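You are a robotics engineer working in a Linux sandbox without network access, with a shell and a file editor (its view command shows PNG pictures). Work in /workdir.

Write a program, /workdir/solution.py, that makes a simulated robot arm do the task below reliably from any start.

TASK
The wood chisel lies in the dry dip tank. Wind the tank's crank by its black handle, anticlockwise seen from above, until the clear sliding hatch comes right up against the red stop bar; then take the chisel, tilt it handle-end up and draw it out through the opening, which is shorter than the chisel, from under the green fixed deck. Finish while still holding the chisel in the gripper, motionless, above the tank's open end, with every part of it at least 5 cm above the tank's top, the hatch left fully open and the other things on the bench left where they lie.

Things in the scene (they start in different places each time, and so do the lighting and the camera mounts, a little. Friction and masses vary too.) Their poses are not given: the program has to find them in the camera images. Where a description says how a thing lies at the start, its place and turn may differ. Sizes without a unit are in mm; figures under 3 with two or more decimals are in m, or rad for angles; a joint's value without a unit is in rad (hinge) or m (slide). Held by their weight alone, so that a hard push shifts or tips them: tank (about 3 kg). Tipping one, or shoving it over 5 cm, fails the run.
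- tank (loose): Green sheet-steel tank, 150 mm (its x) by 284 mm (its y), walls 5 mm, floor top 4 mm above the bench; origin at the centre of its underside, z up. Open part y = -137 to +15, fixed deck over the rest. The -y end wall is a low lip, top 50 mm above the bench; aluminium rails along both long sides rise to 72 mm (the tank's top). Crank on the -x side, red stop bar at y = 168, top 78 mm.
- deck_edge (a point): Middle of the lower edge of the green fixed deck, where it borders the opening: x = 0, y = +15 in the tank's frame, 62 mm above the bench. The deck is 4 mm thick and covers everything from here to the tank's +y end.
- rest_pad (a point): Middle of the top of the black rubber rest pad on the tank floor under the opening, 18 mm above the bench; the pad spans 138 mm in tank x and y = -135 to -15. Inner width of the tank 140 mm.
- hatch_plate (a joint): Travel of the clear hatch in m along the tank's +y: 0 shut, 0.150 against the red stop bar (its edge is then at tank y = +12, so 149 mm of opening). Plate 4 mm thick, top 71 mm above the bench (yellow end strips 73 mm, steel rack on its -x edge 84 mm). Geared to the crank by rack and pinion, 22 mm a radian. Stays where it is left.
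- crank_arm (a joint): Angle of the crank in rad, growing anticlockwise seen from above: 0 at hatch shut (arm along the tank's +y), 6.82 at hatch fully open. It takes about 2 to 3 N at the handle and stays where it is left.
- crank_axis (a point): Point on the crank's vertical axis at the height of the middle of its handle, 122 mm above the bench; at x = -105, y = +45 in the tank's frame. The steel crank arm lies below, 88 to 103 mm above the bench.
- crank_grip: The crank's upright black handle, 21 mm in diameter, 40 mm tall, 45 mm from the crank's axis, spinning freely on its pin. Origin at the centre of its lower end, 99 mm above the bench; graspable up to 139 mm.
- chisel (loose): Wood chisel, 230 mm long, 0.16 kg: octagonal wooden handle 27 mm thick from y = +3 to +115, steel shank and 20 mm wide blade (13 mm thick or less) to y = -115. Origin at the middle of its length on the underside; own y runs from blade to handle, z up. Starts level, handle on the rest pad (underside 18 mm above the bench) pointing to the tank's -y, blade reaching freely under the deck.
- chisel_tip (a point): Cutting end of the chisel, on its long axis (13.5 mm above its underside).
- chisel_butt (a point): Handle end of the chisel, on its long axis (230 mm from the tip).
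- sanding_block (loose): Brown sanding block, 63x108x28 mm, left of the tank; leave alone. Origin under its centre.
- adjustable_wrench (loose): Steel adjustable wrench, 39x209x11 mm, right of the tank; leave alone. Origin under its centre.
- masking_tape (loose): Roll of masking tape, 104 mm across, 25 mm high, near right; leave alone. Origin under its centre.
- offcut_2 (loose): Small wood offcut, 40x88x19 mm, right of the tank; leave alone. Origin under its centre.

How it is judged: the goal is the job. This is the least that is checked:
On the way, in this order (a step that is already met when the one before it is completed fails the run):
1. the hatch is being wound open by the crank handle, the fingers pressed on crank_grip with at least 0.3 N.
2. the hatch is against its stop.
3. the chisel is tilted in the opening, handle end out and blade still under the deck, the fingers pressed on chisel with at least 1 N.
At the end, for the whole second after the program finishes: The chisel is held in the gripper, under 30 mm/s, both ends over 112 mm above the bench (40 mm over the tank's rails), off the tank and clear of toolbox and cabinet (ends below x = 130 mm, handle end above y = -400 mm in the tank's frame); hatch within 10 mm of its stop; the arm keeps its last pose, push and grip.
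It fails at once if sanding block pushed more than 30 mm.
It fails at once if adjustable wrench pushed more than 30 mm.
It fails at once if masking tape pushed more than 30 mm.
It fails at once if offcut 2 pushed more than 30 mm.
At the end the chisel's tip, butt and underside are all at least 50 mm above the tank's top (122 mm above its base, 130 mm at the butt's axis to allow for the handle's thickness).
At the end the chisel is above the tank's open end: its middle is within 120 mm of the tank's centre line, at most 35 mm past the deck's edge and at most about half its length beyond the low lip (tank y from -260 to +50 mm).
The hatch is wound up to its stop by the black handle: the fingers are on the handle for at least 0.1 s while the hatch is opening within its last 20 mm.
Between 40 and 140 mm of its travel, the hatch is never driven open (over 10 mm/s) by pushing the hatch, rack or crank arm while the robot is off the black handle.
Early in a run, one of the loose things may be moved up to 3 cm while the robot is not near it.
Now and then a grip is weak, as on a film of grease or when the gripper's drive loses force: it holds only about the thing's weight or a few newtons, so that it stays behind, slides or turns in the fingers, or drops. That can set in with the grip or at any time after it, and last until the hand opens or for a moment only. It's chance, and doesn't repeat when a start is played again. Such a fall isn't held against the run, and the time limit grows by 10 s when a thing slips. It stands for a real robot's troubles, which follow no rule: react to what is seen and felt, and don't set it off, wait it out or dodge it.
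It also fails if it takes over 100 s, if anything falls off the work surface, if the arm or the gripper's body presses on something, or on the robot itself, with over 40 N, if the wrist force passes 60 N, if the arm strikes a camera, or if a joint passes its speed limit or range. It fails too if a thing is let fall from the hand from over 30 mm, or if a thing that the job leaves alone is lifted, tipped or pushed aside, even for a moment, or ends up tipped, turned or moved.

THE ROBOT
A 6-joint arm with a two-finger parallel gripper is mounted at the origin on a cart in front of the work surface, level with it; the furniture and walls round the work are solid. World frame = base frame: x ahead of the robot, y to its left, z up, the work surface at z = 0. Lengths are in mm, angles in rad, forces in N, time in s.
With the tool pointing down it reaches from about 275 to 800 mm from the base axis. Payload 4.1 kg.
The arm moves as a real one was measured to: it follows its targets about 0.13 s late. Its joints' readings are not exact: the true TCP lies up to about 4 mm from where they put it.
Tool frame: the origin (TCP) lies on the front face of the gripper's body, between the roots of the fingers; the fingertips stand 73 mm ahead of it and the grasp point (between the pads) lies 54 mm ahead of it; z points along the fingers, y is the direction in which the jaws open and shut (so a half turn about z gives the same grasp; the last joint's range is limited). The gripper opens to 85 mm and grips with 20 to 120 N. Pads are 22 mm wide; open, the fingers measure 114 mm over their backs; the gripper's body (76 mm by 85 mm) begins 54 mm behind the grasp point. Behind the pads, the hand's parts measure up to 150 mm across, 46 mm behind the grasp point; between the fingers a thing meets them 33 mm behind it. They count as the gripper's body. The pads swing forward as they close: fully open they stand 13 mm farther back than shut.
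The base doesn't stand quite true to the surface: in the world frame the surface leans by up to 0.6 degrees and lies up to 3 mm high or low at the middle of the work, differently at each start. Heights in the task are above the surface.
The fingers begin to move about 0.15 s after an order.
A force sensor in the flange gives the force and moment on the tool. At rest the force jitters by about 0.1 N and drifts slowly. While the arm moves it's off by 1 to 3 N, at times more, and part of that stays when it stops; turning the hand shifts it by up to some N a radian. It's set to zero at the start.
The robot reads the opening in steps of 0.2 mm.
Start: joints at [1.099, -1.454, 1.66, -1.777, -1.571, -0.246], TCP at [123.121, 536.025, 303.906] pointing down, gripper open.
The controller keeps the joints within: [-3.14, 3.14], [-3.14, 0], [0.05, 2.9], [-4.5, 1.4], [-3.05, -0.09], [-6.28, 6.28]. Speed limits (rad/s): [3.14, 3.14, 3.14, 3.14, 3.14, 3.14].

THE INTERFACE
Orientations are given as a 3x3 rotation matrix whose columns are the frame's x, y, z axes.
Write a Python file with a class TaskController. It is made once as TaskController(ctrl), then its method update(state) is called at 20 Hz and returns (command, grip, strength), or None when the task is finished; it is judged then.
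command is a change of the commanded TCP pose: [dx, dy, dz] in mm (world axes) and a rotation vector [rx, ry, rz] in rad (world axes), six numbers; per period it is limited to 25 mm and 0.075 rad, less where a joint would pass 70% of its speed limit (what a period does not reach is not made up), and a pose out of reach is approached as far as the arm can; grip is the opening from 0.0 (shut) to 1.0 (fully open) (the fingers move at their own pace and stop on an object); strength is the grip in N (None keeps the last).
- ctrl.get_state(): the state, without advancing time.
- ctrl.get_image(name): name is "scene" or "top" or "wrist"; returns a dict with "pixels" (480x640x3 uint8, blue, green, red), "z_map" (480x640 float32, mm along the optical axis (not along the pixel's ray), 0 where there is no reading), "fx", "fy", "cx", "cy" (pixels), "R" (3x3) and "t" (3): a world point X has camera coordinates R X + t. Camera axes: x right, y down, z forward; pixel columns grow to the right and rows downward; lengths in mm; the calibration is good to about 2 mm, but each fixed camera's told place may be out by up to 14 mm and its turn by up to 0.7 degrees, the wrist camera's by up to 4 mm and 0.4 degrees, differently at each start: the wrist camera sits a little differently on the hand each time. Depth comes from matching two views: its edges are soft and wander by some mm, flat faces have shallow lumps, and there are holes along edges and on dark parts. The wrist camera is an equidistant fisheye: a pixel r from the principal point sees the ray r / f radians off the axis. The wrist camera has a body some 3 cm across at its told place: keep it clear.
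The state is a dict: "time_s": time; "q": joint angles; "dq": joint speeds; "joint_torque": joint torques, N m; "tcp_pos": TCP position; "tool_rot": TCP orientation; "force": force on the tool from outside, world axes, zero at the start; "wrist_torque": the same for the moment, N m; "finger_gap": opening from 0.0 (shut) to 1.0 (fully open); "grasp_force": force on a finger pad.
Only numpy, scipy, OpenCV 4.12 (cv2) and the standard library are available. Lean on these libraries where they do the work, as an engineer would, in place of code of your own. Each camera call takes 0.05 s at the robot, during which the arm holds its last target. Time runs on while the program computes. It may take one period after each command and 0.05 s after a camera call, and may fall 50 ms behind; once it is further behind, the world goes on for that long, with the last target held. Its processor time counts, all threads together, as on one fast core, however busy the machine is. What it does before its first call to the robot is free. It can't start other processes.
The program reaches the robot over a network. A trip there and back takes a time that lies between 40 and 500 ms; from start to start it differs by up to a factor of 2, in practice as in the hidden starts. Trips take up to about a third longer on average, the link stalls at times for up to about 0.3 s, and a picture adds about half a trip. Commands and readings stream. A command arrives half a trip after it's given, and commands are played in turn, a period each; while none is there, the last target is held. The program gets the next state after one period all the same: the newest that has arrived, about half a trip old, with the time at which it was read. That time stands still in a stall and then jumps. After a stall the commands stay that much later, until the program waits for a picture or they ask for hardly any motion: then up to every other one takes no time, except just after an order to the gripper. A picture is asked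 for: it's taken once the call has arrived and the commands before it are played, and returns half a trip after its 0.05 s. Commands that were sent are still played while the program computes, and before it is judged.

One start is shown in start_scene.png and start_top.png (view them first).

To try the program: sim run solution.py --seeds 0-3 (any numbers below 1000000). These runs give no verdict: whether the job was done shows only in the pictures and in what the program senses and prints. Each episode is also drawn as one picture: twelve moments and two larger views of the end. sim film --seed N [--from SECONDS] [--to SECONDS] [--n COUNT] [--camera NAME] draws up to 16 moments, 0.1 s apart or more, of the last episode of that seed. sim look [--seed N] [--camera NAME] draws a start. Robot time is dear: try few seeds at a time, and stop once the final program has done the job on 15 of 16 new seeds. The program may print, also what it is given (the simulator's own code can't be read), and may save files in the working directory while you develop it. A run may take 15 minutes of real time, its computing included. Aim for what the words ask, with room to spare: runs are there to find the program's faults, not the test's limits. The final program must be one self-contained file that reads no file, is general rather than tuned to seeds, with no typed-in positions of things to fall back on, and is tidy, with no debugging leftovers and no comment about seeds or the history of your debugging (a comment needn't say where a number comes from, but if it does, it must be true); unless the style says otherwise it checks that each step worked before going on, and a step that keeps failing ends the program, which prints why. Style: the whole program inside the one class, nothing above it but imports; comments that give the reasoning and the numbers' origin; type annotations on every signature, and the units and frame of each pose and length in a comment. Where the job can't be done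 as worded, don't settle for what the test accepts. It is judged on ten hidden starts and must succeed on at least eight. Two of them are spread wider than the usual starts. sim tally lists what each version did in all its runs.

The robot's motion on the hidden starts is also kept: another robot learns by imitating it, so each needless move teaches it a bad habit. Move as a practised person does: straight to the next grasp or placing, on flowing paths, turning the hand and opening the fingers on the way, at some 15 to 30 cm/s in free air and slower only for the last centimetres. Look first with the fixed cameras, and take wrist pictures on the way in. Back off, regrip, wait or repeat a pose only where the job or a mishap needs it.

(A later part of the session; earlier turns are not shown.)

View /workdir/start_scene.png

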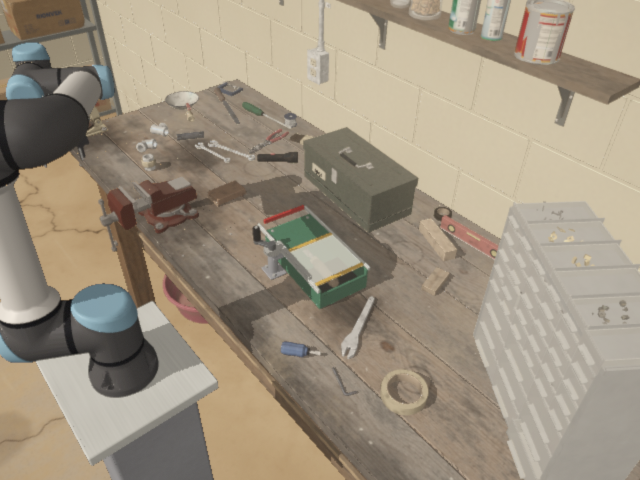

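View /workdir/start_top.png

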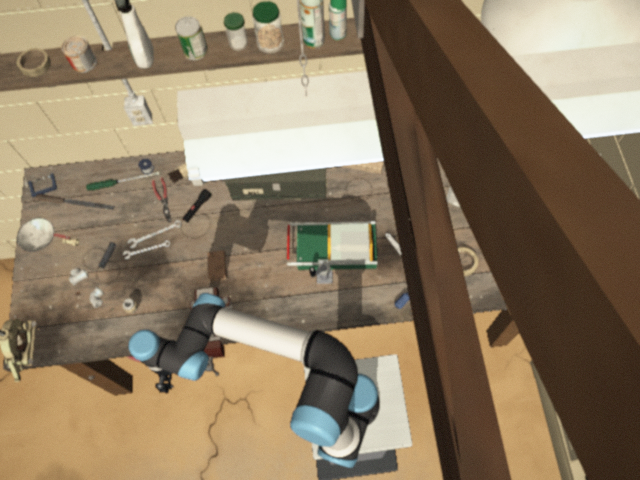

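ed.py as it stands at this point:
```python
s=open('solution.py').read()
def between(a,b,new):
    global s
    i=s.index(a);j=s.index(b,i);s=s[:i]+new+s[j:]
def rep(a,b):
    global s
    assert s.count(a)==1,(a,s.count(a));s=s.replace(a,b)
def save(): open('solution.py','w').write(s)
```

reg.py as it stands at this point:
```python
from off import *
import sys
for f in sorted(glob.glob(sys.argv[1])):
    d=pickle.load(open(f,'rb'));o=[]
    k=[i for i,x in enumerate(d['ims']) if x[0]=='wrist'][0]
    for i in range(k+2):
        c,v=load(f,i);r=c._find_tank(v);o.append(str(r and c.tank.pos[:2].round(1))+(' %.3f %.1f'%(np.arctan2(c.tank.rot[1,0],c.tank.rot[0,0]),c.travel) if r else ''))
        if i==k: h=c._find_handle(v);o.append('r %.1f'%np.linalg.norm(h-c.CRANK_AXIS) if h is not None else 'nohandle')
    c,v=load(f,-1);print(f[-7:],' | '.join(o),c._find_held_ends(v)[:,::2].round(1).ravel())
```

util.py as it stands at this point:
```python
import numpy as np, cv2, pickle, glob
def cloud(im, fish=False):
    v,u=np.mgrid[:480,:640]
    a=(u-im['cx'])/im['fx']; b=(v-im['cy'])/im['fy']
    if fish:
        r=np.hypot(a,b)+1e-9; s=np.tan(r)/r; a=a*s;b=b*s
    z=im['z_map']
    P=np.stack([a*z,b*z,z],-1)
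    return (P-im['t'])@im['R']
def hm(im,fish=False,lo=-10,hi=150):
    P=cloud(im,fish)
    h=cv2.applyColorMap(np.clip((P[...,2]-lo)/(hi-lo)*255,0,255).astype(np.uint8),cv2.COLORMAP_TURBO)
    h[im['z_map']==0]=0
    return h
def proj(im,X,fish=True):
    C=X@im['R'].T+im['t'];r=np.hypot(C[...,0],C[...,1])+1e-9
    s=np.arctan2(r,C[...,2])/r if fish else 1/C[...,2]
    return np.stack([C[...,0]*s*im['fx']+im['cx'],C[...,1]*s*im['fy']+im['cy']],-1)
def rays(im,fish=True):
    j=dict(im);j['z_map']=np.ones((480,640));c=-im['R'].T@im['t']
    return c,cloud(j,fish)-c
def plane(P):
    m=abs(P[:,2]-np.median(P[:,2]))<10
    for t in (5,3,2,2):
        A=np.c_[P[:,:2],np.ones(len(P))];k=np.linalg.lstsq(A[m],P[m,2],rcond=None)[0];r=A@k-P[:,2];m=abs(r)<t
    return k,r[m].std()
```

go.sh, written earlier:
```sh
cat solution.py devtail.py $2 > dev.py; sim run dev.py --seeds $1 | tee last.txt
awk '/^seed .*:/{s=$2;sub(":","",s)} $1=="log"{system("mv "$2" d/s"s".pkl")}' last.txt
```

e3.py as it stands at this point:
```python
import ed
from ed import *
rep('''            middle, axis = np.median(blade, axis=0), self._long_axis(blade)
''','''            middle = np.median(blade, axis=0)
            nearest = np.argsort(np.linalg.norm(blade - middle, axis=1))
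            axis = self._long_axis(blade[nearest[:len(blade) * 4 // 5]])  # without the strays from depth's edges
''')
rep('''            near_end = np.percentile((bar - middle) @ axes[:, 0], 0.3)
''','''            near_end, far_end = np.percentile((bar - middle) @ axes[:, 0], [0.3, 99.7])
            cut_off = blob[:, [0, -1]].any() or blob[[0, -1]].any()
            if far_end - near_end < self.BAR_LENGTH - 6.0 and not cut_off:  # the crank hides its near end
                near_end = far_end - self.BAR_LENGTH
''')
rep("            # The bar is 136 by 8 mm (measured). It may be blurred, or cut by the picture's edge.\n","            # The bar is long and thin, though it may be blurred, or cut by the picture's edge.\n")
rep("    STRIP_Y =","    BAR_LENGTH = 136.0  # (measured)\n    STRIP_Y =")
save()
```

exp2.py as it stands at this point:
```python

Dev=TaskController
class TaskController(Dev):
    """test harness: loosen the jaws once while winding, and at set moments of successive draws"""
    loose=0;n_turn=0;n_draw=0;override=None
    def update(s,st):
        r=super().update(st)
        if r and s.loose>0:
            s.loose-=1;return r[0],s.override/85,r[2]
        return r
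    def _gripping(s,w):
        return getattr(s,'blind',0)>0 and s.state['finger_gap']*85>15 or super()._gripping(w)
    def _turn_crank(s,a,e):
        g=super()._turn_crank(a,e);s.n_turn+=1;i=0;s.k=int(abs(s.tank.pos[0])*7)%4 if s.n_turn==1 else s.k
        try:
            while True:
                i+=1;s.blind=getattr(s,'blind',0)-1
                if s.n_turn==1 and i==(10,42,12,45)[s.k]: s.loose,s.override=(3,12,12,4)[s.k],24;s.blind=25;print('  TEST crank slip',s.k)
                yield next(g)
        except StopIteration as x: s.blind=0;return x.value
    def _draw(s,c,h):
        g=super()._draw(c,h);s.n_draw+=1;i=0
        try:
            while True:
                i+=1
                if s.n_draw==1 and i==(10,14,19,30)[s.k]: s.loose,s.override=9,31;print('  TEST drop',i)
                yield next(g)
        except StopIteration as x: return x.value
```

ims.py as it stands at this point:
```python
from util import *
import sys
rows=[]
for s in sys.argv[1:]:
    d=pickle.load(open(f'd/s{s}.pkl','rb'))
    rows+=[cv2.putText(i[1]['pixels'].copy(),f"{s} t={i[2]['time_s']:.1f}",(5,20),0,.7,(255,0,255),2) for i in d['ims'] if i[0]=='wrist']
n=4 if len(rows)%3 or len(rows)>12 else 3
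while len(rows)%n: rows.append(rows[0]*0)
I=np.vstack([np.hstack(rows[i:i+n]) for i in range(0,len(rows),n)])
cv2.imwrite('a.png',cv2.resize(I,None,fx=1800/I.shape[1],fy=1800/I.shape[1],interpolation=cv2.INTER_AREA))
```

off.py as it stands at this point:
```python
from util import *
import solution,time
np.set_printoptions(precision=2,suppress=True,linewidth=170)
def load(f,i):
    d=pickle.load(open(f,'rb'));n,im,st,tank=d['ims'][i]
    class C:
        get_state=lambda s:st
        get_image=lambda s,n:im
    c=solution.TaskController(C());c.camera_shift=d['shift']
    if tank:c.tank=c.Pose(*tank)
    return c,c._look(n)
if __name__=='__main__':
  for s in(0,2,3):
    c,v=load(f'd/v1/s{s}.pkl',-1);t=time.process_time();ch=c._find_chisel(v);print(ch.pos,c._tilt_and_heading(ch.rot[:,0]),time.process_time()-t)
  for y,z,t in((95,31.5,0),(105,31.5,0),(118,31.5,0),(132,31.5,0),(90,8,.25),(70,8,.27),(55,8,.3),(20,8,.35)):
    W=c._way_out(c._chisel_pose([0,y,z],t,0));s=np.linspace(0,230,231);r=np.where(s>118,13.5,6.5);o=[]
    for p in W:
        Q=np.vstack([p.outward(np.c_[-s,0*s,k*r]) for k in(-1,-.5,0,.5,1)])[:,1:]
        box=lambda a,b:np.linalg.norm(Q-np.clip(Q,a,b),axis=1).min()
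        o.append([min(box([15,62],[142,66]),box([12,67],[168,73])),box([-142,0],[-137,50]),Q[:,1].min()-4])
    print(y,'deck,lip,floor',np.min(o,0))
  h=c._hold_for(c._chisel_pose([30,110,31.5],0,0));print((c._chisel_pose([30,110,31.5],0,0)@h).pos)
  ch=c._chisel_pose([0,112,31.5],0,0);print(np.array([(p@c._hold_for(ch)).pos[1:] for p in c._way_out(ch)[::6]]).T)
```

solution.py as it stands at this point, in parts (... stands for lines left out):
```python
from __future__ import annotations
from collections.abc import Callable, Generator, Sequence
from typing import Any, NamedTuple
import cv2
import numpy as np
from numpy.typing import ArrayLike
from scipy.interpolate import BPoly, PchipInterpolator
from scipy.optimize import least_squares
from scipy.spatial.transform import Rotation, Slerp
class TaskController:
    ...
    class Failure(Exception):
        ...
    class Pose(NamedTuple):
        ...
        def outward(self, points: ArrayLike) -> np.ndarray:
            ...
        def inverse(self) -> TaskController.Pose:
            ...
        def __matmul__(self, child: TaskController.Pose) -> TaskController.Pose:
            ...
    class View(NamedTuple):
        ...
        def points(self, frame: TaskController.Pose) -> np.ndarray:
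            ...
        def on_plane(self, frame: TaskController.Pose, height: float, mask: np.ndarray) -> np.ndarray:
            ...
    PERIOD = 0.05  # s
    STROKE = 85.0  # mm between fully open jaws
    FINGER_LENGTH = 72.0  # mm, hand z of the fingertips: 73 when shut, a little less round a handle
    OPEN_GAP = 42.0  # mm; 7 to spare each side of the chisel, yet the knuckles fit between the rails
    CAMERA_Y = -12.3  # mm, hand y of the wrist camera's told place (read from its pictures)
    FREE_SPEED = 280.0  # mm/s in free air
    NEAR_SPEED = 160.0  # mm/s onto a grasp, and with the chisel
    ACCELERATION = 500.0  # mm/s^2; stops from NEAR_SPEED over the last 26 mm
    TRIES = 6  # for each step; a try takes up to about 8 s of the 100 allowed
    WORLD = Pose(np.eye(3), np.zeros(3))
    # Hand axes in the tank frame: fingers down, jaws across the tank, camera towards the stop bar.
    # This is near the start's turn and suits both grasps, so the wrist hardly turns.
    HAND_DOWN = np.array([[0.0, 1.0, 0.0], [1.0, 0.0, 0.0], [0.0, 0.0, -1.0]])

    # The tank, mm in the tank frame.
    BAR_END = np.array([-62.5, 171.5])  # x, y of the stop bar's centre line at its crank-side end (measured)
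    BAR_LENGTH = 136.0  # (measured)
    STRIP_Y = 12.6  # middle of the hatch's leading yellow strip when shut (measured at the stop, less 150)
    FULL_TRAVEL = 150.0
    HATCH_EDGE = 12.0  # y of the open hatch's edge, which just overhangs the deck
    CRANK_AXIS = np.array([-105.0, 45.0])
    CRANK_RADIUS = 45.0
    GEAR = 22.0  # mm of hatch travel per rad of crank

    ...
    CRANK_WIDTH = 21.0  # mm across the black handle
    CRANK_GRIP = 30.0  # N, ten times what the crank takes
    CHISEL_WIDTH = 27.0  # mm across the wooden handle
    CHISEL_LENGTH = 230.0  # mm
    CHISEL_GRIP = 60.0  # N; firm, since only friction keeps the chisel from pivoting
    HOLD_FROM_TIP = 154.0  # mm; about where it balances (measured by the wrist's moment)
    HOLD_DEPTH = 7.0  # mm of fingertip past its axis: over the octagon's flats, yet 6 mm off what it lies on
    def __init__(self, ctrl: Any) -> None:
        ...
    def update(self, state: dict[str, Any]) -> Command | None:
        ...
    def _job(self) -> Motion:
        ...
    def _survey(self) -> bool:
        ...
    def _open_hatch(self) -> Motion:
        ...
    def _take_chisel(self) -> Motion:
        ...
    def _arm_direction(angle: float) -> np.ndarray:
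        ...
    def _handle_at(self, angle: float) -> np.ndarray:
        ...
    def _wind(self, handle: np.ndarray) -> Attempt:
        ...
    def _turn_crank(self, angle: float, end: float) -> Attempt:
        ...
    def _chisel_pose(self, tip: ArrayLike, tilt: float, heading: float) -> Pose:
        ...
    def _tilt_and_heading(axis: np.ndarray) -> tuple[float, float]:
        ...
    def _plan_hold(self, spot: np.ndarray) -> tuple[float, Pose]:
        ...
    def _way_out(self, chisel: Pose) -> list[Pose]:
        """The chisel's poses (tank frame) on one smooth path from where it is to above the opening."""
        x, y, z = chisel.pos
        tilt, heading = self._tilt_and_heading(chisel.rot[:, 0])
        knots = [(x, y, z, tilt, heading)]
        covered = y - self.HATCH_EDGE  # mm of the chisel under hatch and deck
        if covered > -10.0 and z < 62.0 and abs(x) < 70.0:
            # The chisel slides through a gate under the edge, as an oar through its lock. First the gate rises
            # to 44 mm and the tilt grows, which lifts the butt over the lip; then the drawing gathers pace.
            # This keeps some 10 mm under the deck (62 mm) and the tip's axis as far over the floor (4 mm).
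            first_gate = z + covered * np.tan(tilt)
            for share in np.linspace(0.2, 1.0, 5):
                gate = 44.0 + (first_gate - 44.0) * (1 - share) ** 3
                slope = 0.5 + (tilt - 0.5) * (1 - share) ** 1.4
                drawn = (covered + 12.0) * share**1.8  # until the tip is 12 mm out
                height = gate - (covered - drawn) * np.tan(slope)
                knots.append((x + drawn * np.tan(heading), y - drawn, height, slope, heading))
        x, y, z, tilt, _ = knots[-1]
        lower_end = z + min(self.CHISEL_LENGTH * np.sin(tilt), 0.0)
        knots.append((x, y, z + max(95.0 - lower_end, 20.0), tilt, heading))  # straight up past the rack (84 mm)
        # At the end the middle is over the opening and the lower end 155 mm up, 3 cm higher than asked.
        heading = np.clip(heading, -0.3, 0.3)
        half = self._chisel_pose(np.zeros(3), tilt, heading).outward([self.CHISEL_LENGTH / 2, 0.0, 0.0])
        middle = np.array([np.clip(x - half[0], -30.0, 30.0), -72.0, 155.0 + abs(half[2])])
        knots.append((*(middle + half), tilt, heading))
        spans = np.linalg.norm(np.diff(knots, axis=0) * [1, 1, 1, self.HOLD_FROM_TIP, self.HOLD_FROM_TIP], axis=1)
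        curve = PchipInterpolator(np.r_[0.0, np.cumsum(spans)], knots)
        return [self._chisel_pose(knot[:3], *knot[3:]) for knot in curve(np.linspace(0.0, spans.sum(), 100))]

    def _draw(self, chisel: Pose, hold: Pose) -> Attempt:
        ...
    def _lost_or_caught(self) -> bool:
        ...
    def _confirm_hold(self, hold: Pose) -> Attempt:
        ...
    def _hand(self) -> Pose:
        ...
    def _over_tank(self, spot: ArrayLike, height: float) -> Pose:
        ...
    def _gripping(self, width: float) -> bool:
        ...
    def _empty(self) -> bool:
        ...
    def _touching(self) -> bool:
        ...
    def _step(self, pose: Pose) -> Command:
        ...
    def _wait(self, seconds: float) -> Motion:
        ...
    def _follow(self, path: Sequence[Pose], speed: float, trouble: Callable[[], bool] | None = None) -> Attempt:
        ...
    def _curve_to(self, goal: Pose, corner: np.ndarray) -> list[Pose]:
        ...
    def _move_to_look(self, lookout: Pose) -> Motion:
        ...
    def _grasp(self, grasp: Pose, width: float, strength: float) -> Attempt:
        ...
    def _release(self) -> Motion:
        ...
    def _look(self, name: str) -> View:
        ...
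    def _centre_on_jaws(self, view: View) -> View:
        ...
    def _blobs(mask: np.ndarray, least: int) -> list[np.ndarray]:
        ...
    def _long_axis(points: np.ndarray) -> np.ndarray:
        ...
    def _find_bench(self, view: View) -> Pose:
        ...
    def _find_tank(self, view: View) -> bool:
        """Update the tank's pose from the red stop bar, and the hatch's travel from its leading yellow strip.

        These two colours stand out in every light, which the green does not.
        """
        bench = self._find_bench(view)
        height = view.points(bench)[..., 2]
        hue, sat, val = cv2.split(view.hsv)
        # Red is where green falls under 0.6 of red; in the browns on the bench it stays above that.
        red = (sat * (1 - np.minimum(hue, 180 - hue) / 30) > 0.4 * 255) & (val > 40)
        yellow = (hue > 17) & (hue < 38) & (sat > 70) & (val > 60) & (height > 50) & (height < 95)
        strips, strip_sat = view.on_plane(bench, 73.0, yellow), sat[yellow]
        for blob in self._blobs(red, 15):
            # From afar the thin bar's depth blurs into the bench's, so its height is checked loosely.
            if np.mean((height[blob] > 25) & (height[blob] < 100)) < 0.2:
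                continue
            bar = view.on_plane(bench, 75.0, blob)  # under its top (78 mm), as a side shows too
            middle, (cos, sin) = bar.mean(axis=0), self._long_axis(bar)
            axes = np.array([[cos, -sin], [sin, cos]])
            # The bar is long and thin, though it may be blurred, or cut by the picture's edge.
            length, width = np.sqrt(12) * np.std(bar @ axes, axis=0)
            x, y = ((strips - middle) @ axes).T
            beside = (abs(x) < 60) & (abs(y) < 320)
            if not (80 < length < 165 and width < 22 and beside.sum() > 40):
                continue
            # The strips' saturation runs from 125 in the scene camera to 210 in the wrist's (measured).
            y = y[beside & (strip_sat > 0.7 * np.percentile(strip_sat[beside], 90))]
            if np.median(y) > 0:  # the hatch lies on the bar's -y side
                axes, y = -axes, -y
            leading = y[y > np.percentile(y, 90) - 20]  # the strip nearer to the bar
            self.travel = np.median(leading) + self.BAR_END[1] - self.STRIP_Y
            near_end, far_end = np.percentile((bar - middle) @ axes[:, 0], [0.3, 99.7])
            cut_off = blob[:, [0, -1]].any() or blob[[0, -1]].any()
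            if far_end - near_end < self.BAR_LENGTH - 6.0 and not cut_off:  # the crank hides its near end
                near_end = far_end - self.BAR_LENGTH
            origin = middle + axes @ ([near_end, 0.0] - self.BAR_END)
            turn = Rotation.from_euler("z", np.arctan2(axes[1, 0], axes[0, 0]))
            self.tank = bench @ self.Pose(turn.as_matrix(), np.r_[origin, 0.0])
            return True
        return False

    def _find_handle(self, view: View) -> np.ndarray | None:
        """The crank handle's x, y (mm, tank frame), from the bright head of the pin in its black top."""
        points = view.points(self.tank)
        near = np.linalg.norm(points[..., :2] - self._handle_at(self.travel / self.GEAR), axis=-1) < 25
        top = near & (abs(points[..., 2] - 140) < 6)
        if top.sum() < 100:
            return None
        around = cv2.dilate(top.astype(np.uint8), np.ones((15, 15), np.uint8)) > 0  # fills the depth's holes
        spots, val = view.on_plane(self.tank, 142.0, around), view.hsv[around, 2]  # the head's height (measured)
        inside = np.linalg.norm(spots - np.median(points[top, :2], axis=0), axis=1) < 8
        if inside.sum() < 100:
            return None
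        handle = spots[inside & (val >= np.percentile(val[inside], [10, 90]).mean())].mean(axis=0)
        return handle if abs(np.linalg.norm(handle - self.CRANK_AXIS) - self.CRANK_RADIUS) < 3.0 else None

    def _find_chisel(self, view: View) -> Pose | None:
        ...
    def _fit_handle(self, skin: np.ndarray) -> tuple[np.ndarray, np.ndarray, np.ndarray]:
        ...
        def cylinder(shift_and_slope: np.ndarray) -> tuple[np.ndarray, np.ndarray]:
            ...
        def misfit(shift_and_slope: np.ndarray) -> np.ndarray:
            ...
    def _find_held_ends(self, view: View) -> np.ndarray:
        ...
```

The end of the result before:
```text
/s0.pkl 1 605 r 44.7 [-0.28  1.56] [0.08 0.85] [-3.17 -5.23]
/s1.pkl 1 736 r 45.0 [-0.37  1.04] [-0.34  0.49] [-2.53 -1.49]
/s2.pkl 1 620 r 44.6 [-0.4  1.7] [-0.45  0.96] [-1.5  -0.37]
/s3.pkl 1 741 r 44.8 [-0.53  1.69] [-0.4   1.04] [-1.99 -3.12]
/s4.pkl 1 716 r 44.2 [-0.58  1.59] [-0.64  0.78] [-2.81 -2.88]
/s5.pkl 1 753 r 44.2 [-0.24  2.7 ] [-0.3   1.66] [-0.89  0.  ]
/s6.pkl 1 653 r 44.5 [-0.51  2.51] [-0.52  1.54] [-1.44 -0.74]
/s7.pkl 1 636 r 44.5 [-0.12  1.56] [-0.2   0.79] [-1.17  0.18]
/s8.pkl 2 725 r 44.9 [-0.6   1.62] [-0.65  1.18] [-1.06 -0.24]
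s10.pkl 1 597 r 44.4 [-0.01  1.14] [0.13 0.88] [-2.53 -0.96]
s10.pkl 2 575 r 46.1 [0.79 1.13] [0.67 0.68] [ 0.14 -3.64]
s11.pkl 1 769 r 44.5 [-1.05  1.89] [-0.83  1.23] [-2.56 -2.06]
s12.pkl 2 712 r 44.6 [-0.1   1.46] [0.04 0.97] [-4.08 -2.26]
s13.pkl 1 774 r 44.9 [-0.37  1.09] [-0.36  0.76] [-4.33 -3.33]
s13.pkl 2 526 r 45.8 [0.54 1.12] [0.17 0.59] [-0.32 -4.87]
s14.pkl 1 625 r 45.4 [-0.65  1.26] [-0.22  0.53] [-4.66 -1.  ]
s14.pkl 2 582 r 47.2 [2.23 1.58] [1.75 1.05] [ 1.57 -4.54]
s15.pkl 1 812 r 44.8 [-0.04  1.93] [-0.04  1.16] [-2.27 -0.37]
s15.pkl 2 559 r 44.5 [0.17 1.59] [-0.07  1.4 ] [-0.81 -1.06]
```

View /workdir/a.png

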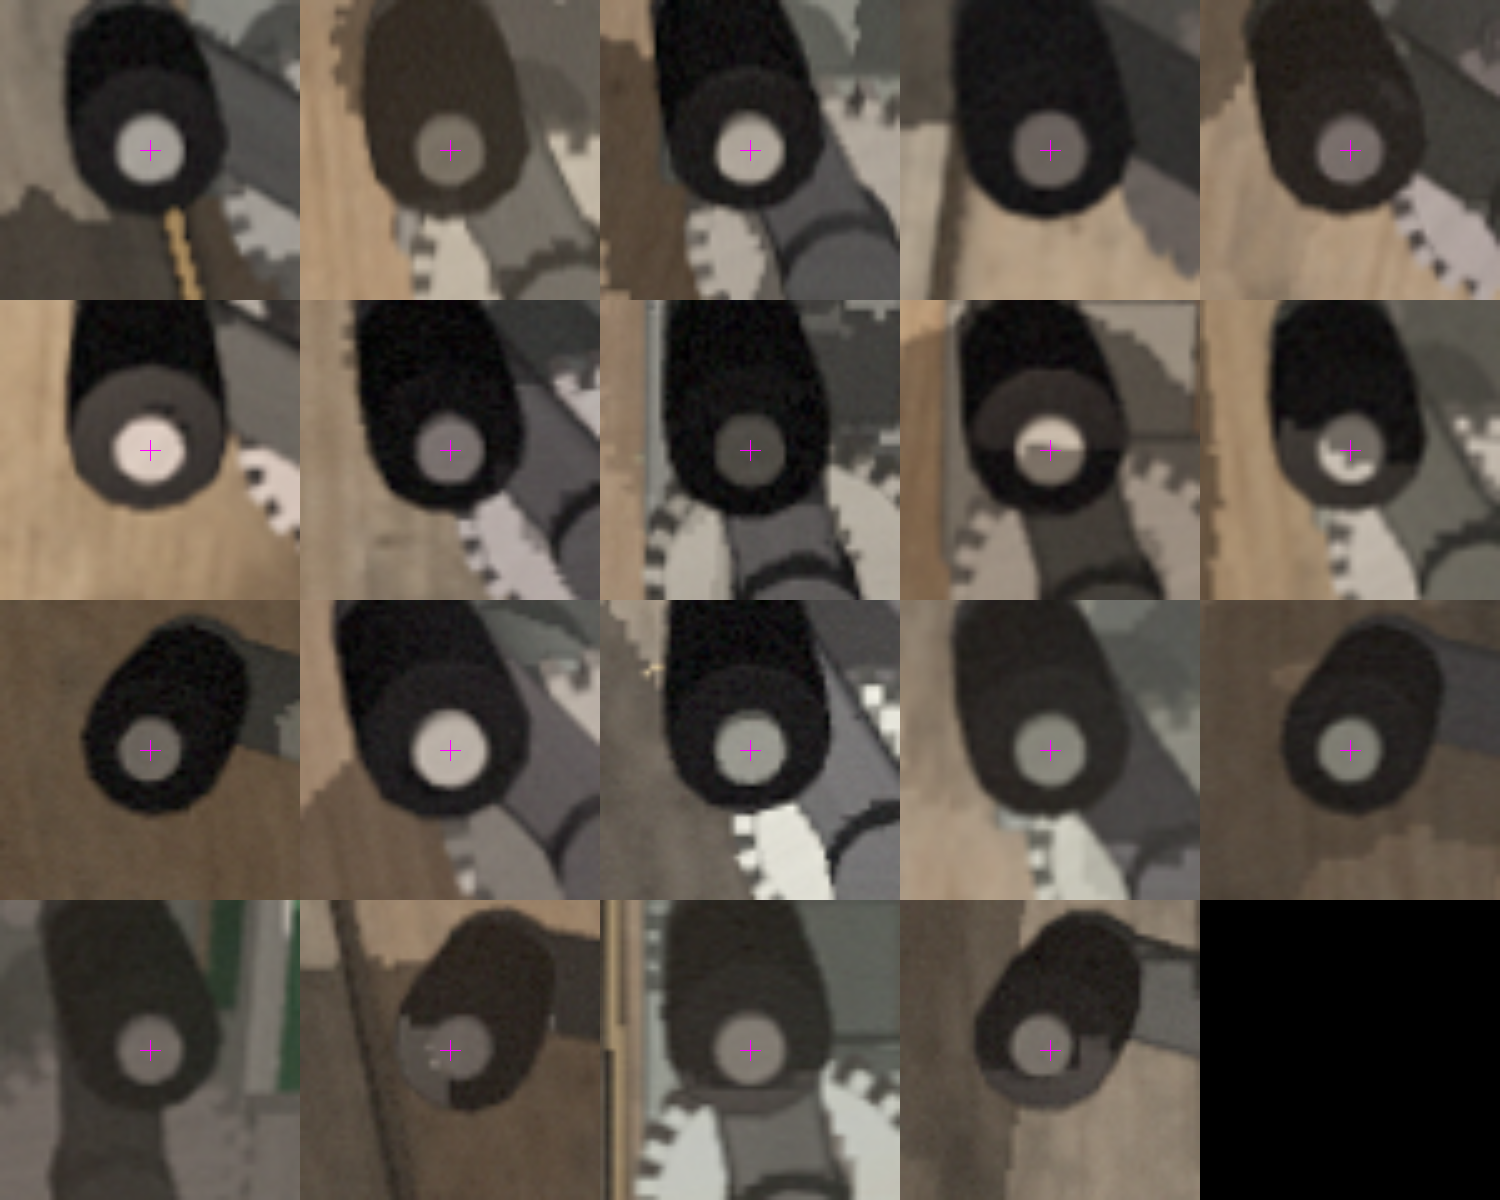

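```bash
cd /workdir; python3 - <<'E'
from off import *
for f in sorted(glob.glob('d/v4/*.pkl')+glob.glob('d/v5/*.pkl')):
  d=pickle.load(open(f,'rb'))
  for i,x in enumerate(d['ims'][:4]):
    if x[0]!='wrist' or x[2]['tcp_pos'][2]<255: continue
    c,v=load(f,i)
    if not c._find_tank(v):continue
    h=c._find_handle(v);P=v.points(c.tank);top=(np.linalg.norm(P[...,:2]-h,axis=-1)<25)&(P[...,2]>137)&(P[...,2]<147)
    b=c._blobs(cv2.morphologyEx(top.astype(np.uint8),cv2.MORPH_CLOSE,np.ones((5,5),np.uint8)),100)[0]
    m=cv2.moments(cv2.convexHull(v.on_plane(c.tank,139,b).astype(np.float32)));q=np.array([m['m10'],m['m01']])/m['m00']
    print(f[-7:],i,round(m['m00']),q-h,'r %.1f'%np.linalg.norm(q-c.CRANK_AXIS))
E
```

```text
/s0.pkl 1 218 [-0.32  1.2 ] r 45.7
/s1.pkl 1 245 [-0.27  0.3 ] r 45.4
/s2.pkl 1 252 [0.08 0.74] r 45.2
/s3.pkl 1 245 [-0.19  0.82] r 45.4
/s4.pkl 1 256 [-0.43  0.9 ] r 45.0
/s5.pkl 1 264 [-0.21  1.47] r 45.1
/s6.pkl 1 259 [-0.51  0.7 ] r 45.4
/s7.pkl 1 255 [-0.07  0.84] r 45.4
/s8.pkl 2 265 [-0.37  0.58] r 45.6
s10.pkl 1 235 [0.19 0.96] r 45.2
s10.pkl 2 245 [0.76 0.62] r 45.6
s11.pkl 1 247 [-0.51  0.85] r 45.5
s12.pkl 2 234 [0.07 0.87] r 45.3
s13.pkl 1 249 [-0.14  0.49] r 45.4
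s13.pkl 2 224 [-0.04  0.62] r 46.0
s14.pkl 1 235 [-0.23  0.58] r 46.0
s14.pkl 2 234 [1.91 1.33] r 45.7
s15.pkl 1 262 [-0.04  1.08] r 45.9
s15.pkl 2 227 [-0.28  1.12] r 45.1
```

```bash
cd /workdir; cat > e4.py <<'E'
import ed
from ed import *
between('''        """The crank handle's x, y (mm, tank frame), from''',"        return handle if abs",'''        """The crank handle's x, y (mm, tank frame), from the outline of its top in depth, which no shadow alters."""
        level = 137.0  # mm, just under its top
        points = view.points(self.tank)
        near = np.linalg.norm(points[..., :2] - self._handle_at(self.travel / self.GEAR), axis=-1) < 25
        top = (near & (points[..., 2] > level) & (points[..., 2] < level + 10)).astype(np.uint8)
        blobs = self._blobs(cv2.morphologyEx(top, cv2.MORPH_CLOSE, np.ones((5, 5), np.uint8)), 100)
        if not blobs:
            return None
        # The hull spans the holes that depth has on dark parts.
        outline = cv2.moments(cv2.convexHull(view.on_plane(self.tank, level, blobs[0]).astype(np.float32)))
        if outline["m00"] < 160:  # mm^2; about 240 (measured) unless a finger hides part of it
            return None
        handle = np.array([outline["m10"], outline["m01"]]) / outline["m00"]
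''')
between("            near_end, far_end =","            origin =","            near_end = np.percentile((bar - middle) @ axes[:, 0], 0.3)\n")
rep("    BAR_LENGTH = 136.0  # (measured)\n","")
rep("            # The bar is long and thin, though it may be blurred, or cut by the picture's edge.\n","            # The bar is 136 by 8 mm (measured). It looks wider aslant, and the picture's edge may cut it.\n")
rep("width < 22","width < 32")
rep('''            for share in np.linspace(0.2, 1.0, 5):
''','''            # A butt that lies within 12 mm of the lip (y = -137, top 50 mm) is eased away from it as it rises.
            _, butt_y, butt_z = chisel.outward([-self.CHISEL_LENGTH, 0.0, 0.0])
            ease = np.clip(-125.0 - butt_y, 0.0, 12.0) if butt_z < 50.0 else 0.0
            for share in np.linspace(0.1, 1.0, 10):
''')
rep("drawn = (covered + 12.0) * share**1.8  # until","drawn = (covered + 12.0) * share**1.8 - ease * np.sin(np.pi * share)  # until")
save()
E
python3 e4.py; python3 reg.py 'd/v4/*.pkl' | grep -o 'r 4.*\?|' | cut -c1-7 | xargs; sed -i '/_hold_for/d' off.py; sed -i 's/((95,31.5,0)/((93.5,31.5,0),(98,31.5,0)/' off.py; python3 off.py | tail -9
cat > exp3.py <<'E'

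Dev=TaskController
class TaskController(Dev):
    loose=0;n_turn=0;n_draw=0;k=None
    def update(s,st):
        r=super().update(st)
        if r and s.loose>0:
            s.loose-=1;return r[0],24/85,r[2]
        return r
    def _survey(s):
        r=super()._survey()
        if s.k is None:
            s.k=int(np.argmin(np.linalg.norm(np.array([[526,53],[576,130],[584,87],[554,103]])-s.tank.pos[:2],axis=1)))
            s.tank=s.Pose(s.tank.rot,s.tank.pos+[(-30,35,0),(28,35,0),(-40,0,0),(10,-42,0)][s.k]);print('  TEST',s.k)
        return r
    def _turn_crank(s,a,e):
        g=super()._turn_crank(a,e);s.n_turn+=1;i=0
        try:
            while True:
                i+=1
                if s.n_turn==1 and i==(28,50,-1,58)[s.k]: s.loose=12;print('  TEST crank slip')
                yield next(g)
        except StopIteration as x: return x.value
    def _plan_hold(s,spot):
        g,h=super()._plan_hold(spot);s.nom=h
        if s.k==2 and s.n_draw==1:
            r=Rotation.from_euler('y',0.45).as_matrix();h=s.Pose(r,np.array([-165.,0,0])-68*r[:,2])
        return g,h
    def _confirm_hold(s,h):
        if s.k==2:
            yield from s._follow(s._curve_to(s.target@h.inverse()@s.nom,s.target.pos),100)
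        return (yield from super()._confirm_hold(s.nom))
    def _draw(s,c,h):
        s.n_draw+=1
        if s.n_draw==1:
            x=c.outward([-154,0,0])[0]
            d=[(32-x,0,1),(-40-x,0,1),(0,94.5-c.pos[1],1),(-23-x,133-c.pos[1],1)][s.k]
            yield from s._follow(s._curve_to(s.Pose(s.target.rot,s.target.pos+s.tank.rot@d),s.target.pos+[0,0,4]),60)
            yield from s._wait(.3);s.gap=34;yield from s._wait(.4)
            yield from s._follow(s._curve_to(s.Pose(s.target.rot,s.target.pos+[0,0,60]),s.target.pos),100)
            return False
        return (yield from super()._draw(c,h))
E
sh go.sh 0-3 exp3.py | grep -v drawn
cat > fo.py <<'E'
from util import *
import sys
for s in sys.argv[1:]:
    L=pickle.load(open(f'd/s{s}.pkl','rb'))['log'];t=np.array([l[0]['time_s'] for l in L]);f=np.array([np.linalg.norm(l[0]['force']) for l in L])
    print(s,' '.join('%d:%.0f'%(k,f[t.astype(int)==k].max()) for k in np.unique(t.astype(int))))
E
python3 fo.py 0 1 2 3;python3 ims.py 0 1 2 3
```

View /workdir/a.png

```text
r 45.2 r 44.8 r 44.4 r 44.8 r 44.4 r 44.7 r 44.7 r 44.6 r 44.9
93.5 deck,lip,floor [ 8.88  0.5  11.02]
98 deck,lip,floor [ 8.88  2.66 11.43]
105 deck,lip,floor [ 8.88  3.82 12.  ]
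118 deck,lip,floor [ 8.88 13.11  9.1 ]
132 deck,lip,floor [ 8.88 21.15  5.9 ]
90 deck,lip,floor [ 8.88  1.99 -2.3 ]
70 deck,lip,floor [ 8.88  1.27 -2.26]
55 deck,lip,floor [ 8.88  3.12 -2.21]
20 deck,lip,floor [ 8.88  0.89 -2.11]
seed 0: ran (27.88 s, 0.07 s of it while the program computed)
  peaks (forces smoothed over 0.04 s; joint_speed as a share of its limit): {'wrist_N': 12.99, 'joint_speed': 0.22}
  printed:
     t0.3 tank (array([525.7,  53.2,  17.4]), -0.243, 26.1)
      TEST 0
     t3.1 tank (array([524.6,  60.2,   7.5]), -0.242, 25.0)
     handle (array([-141.6,   69.3]), 43.9) shift -0.3
      TEST crank slip
    The grip on the crank's handle is lost.
     t8.6 tank (array([524.9,  59.1,   7.8]), -0.22, 87.9)
     handle (array([-73.6,  15.1]), 43.4) shift -0.3
     t13.1 tank (array([522.5,  61.9,   6.9]), -0.221, 150.2)
     t15.3 chisel (array([  6.2, 121.2,  29.5]), array([0.011, 0.029]))
     t21.2 chisel (array([ 26.5, 120.8,  29. ]), array([0.014, 0.029]))
     t26.4 held [156.1   0.   65.9 -73.9   0.   66.9] gap 24.8 F 57.8
    Done: the hatch is open and the chisel is held 85 mm over the tank's top.
    log /workdir/d/r_17063270.pkl t 25.8833
seed 1: ran (29.89 s, 0.12 s of it while the program computed)
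  peaks (forces smoothed over 0.04 s; joint_speed as a share of its limit): {'wrist_N': 12.81, 'joint_speed': 0.21}
  printed:
     t0.4 tank (array([576.1, 129.7,   4.9]), -0.094, 15.6)
      TEST 1
     t3.3 tank (array([571.2, 132.7,   2.7]), -0.114, 13.0)
     handle (array([-127.,   84.]), 44.8) shift 3.4
      TEST crank slip
    The grip on the crank's handle is lost.
     t10.1 tank (array([572.6, 131. ,   2.3]), -0.108, 103.2)
     handle (array([-61.1,  42.9]), 44.0) shift 3.4
     t14.4 tank (array([571.3, 133.4,   2.3]), -0.115, 150.0)
     t16.7 chisel (array([-16.4, 117.5,  28.2]), array([0.015, 0.043]))
     t23.0 chisel (array([-47.1, 116.6,  28.6]), array([0.012, 0.037]))
     t28.4 held [156.    0.   65.6 -74.    0.   65.7] gap 25.5 F 59.1
    Done: the hatch is open and the chisel is held 85 mm over the tank's top.
    log /workdir/d/r_17067946.pkl t 27.8167
seed 2: ran (28.15 s, 0.06 s of it while the program computed)
  peaks (forces smoothed over 0.04 s; joint_speed as a share of its limit): {'wrist_N': 12.35, 'joint_speed': 0.3}
  printed:
     t0.2 tank (array([584.5,  86.7,   3.1]), 0.209, 14.0)
      TEST 2
     t3.1 tank (array([591.4,  69.5,   1.3]), 0.19, 11.3)
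     handle (array([-124.7,   84. ]), 43.7) shift 0.3
     t9.3 tank (array([591.1,  70.5,   1.1]), 0.191, 150.0)
     t11.3 chisel (array([ 10.4, 112.4,  28.2]), array([ 0.014, -0.008]))
     t17.0 chisel (array([11.4, 95.1, 28.8]), array([ 0.01 , -0.009]))
    The chisel slipped out of the fingers.
     t21.8 chisel (array([12.2, 94.9, 28.5]), array([ 0.011, -0.002]))
     t26.8 held [156.1   0.   60.3 -73.9   0.   62.3] gap 25.3 F 59.0
    Done: the hatch is open and the chisel is held 86 mm over the tank's top.
    log /workdir/d/r_17071276.pkl t 26.35
seed 3: ran (27.69 s, 0.11 s of it while the program computed)
  peaks (forces smoothed over 0.04 s; joint_speed as a share of its limit): {'wrist_N': 16.69, 'joint_speed': 0.28}
  printed:
     t0.3 tank (array([553.9, 102.7,  -9.2]), 0.107, 25.5)
      TEST 3
     t3.2 tank (array([553.4,  99.7,   0.9]), 0.08, 24.7)
     handle (array([-143.8,   69.1]), 45.7) shift 0.7
      TEST crank slip
    The grip on the crank's handle is lost.
     t10.1 tank (array([555.5,  99.8,   1.1]), 0.086, 145.1)
     handle (array([-119.4,   88.7]), 46.0) shift 0.7
     t13.0 tank (array([552.8, 100.7,   1. ]), 0.084, 149.6)
     t15.1 chisel (array([  2.7, 121. ,  28.8]), array([0.013, 0.032]))
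     t21.1 chisel (array([-27.6, 131.3,  30. ]), array([0.006, 0.027]))
     t26.3 held [156.5   0.   64.7 -73.5   0.   63. ] gap 25.1 F 59.0
    Done: the hatch is open and the chisel is held 84 mm over the tank's top.
    log /workdir/d/r_17061631.pkl t 25.875
4 run
0 0:1 1:2 2:1 3:1 4:4 5:6 6:8 7:3 8:1 9:2 10:6 11:9 12:7 13:6 14:2 15:1 16:1 17:8 18:2 19:2 20:2 21:1 22:1 23:14 24:4 25:6
1 0:1 1:2 2:2 3:1 4:2 5:6 6:6 7:10 8:11 9:2 10:2 11:2 12:10 13:10 14:6 15:2 16:1 17:2 18:8 19:11 20:13 21:2 22:3 23:2 24:2 25:8 26:4 27:3
2 0:1 1:1 2:1 3:1 4:5 5:8 6:9 7:12 8:8 9:8 10:2 11:1 12:1 13:6 14:2 15:1 16:2 17:1 18:1 19:6 20:2 21:2 22:1 23:1 24:16 25:4 26:2
3 0:1 1:1 2:2 3:1 4:3 5:8 6:11 7:17 8:12 9:2 10:1 11:4 12:4 13:6 14:3 15:1 16:6 17:6 18:2 19:2 20:2 21:1 22:1 23:11 24:3 25:3
```

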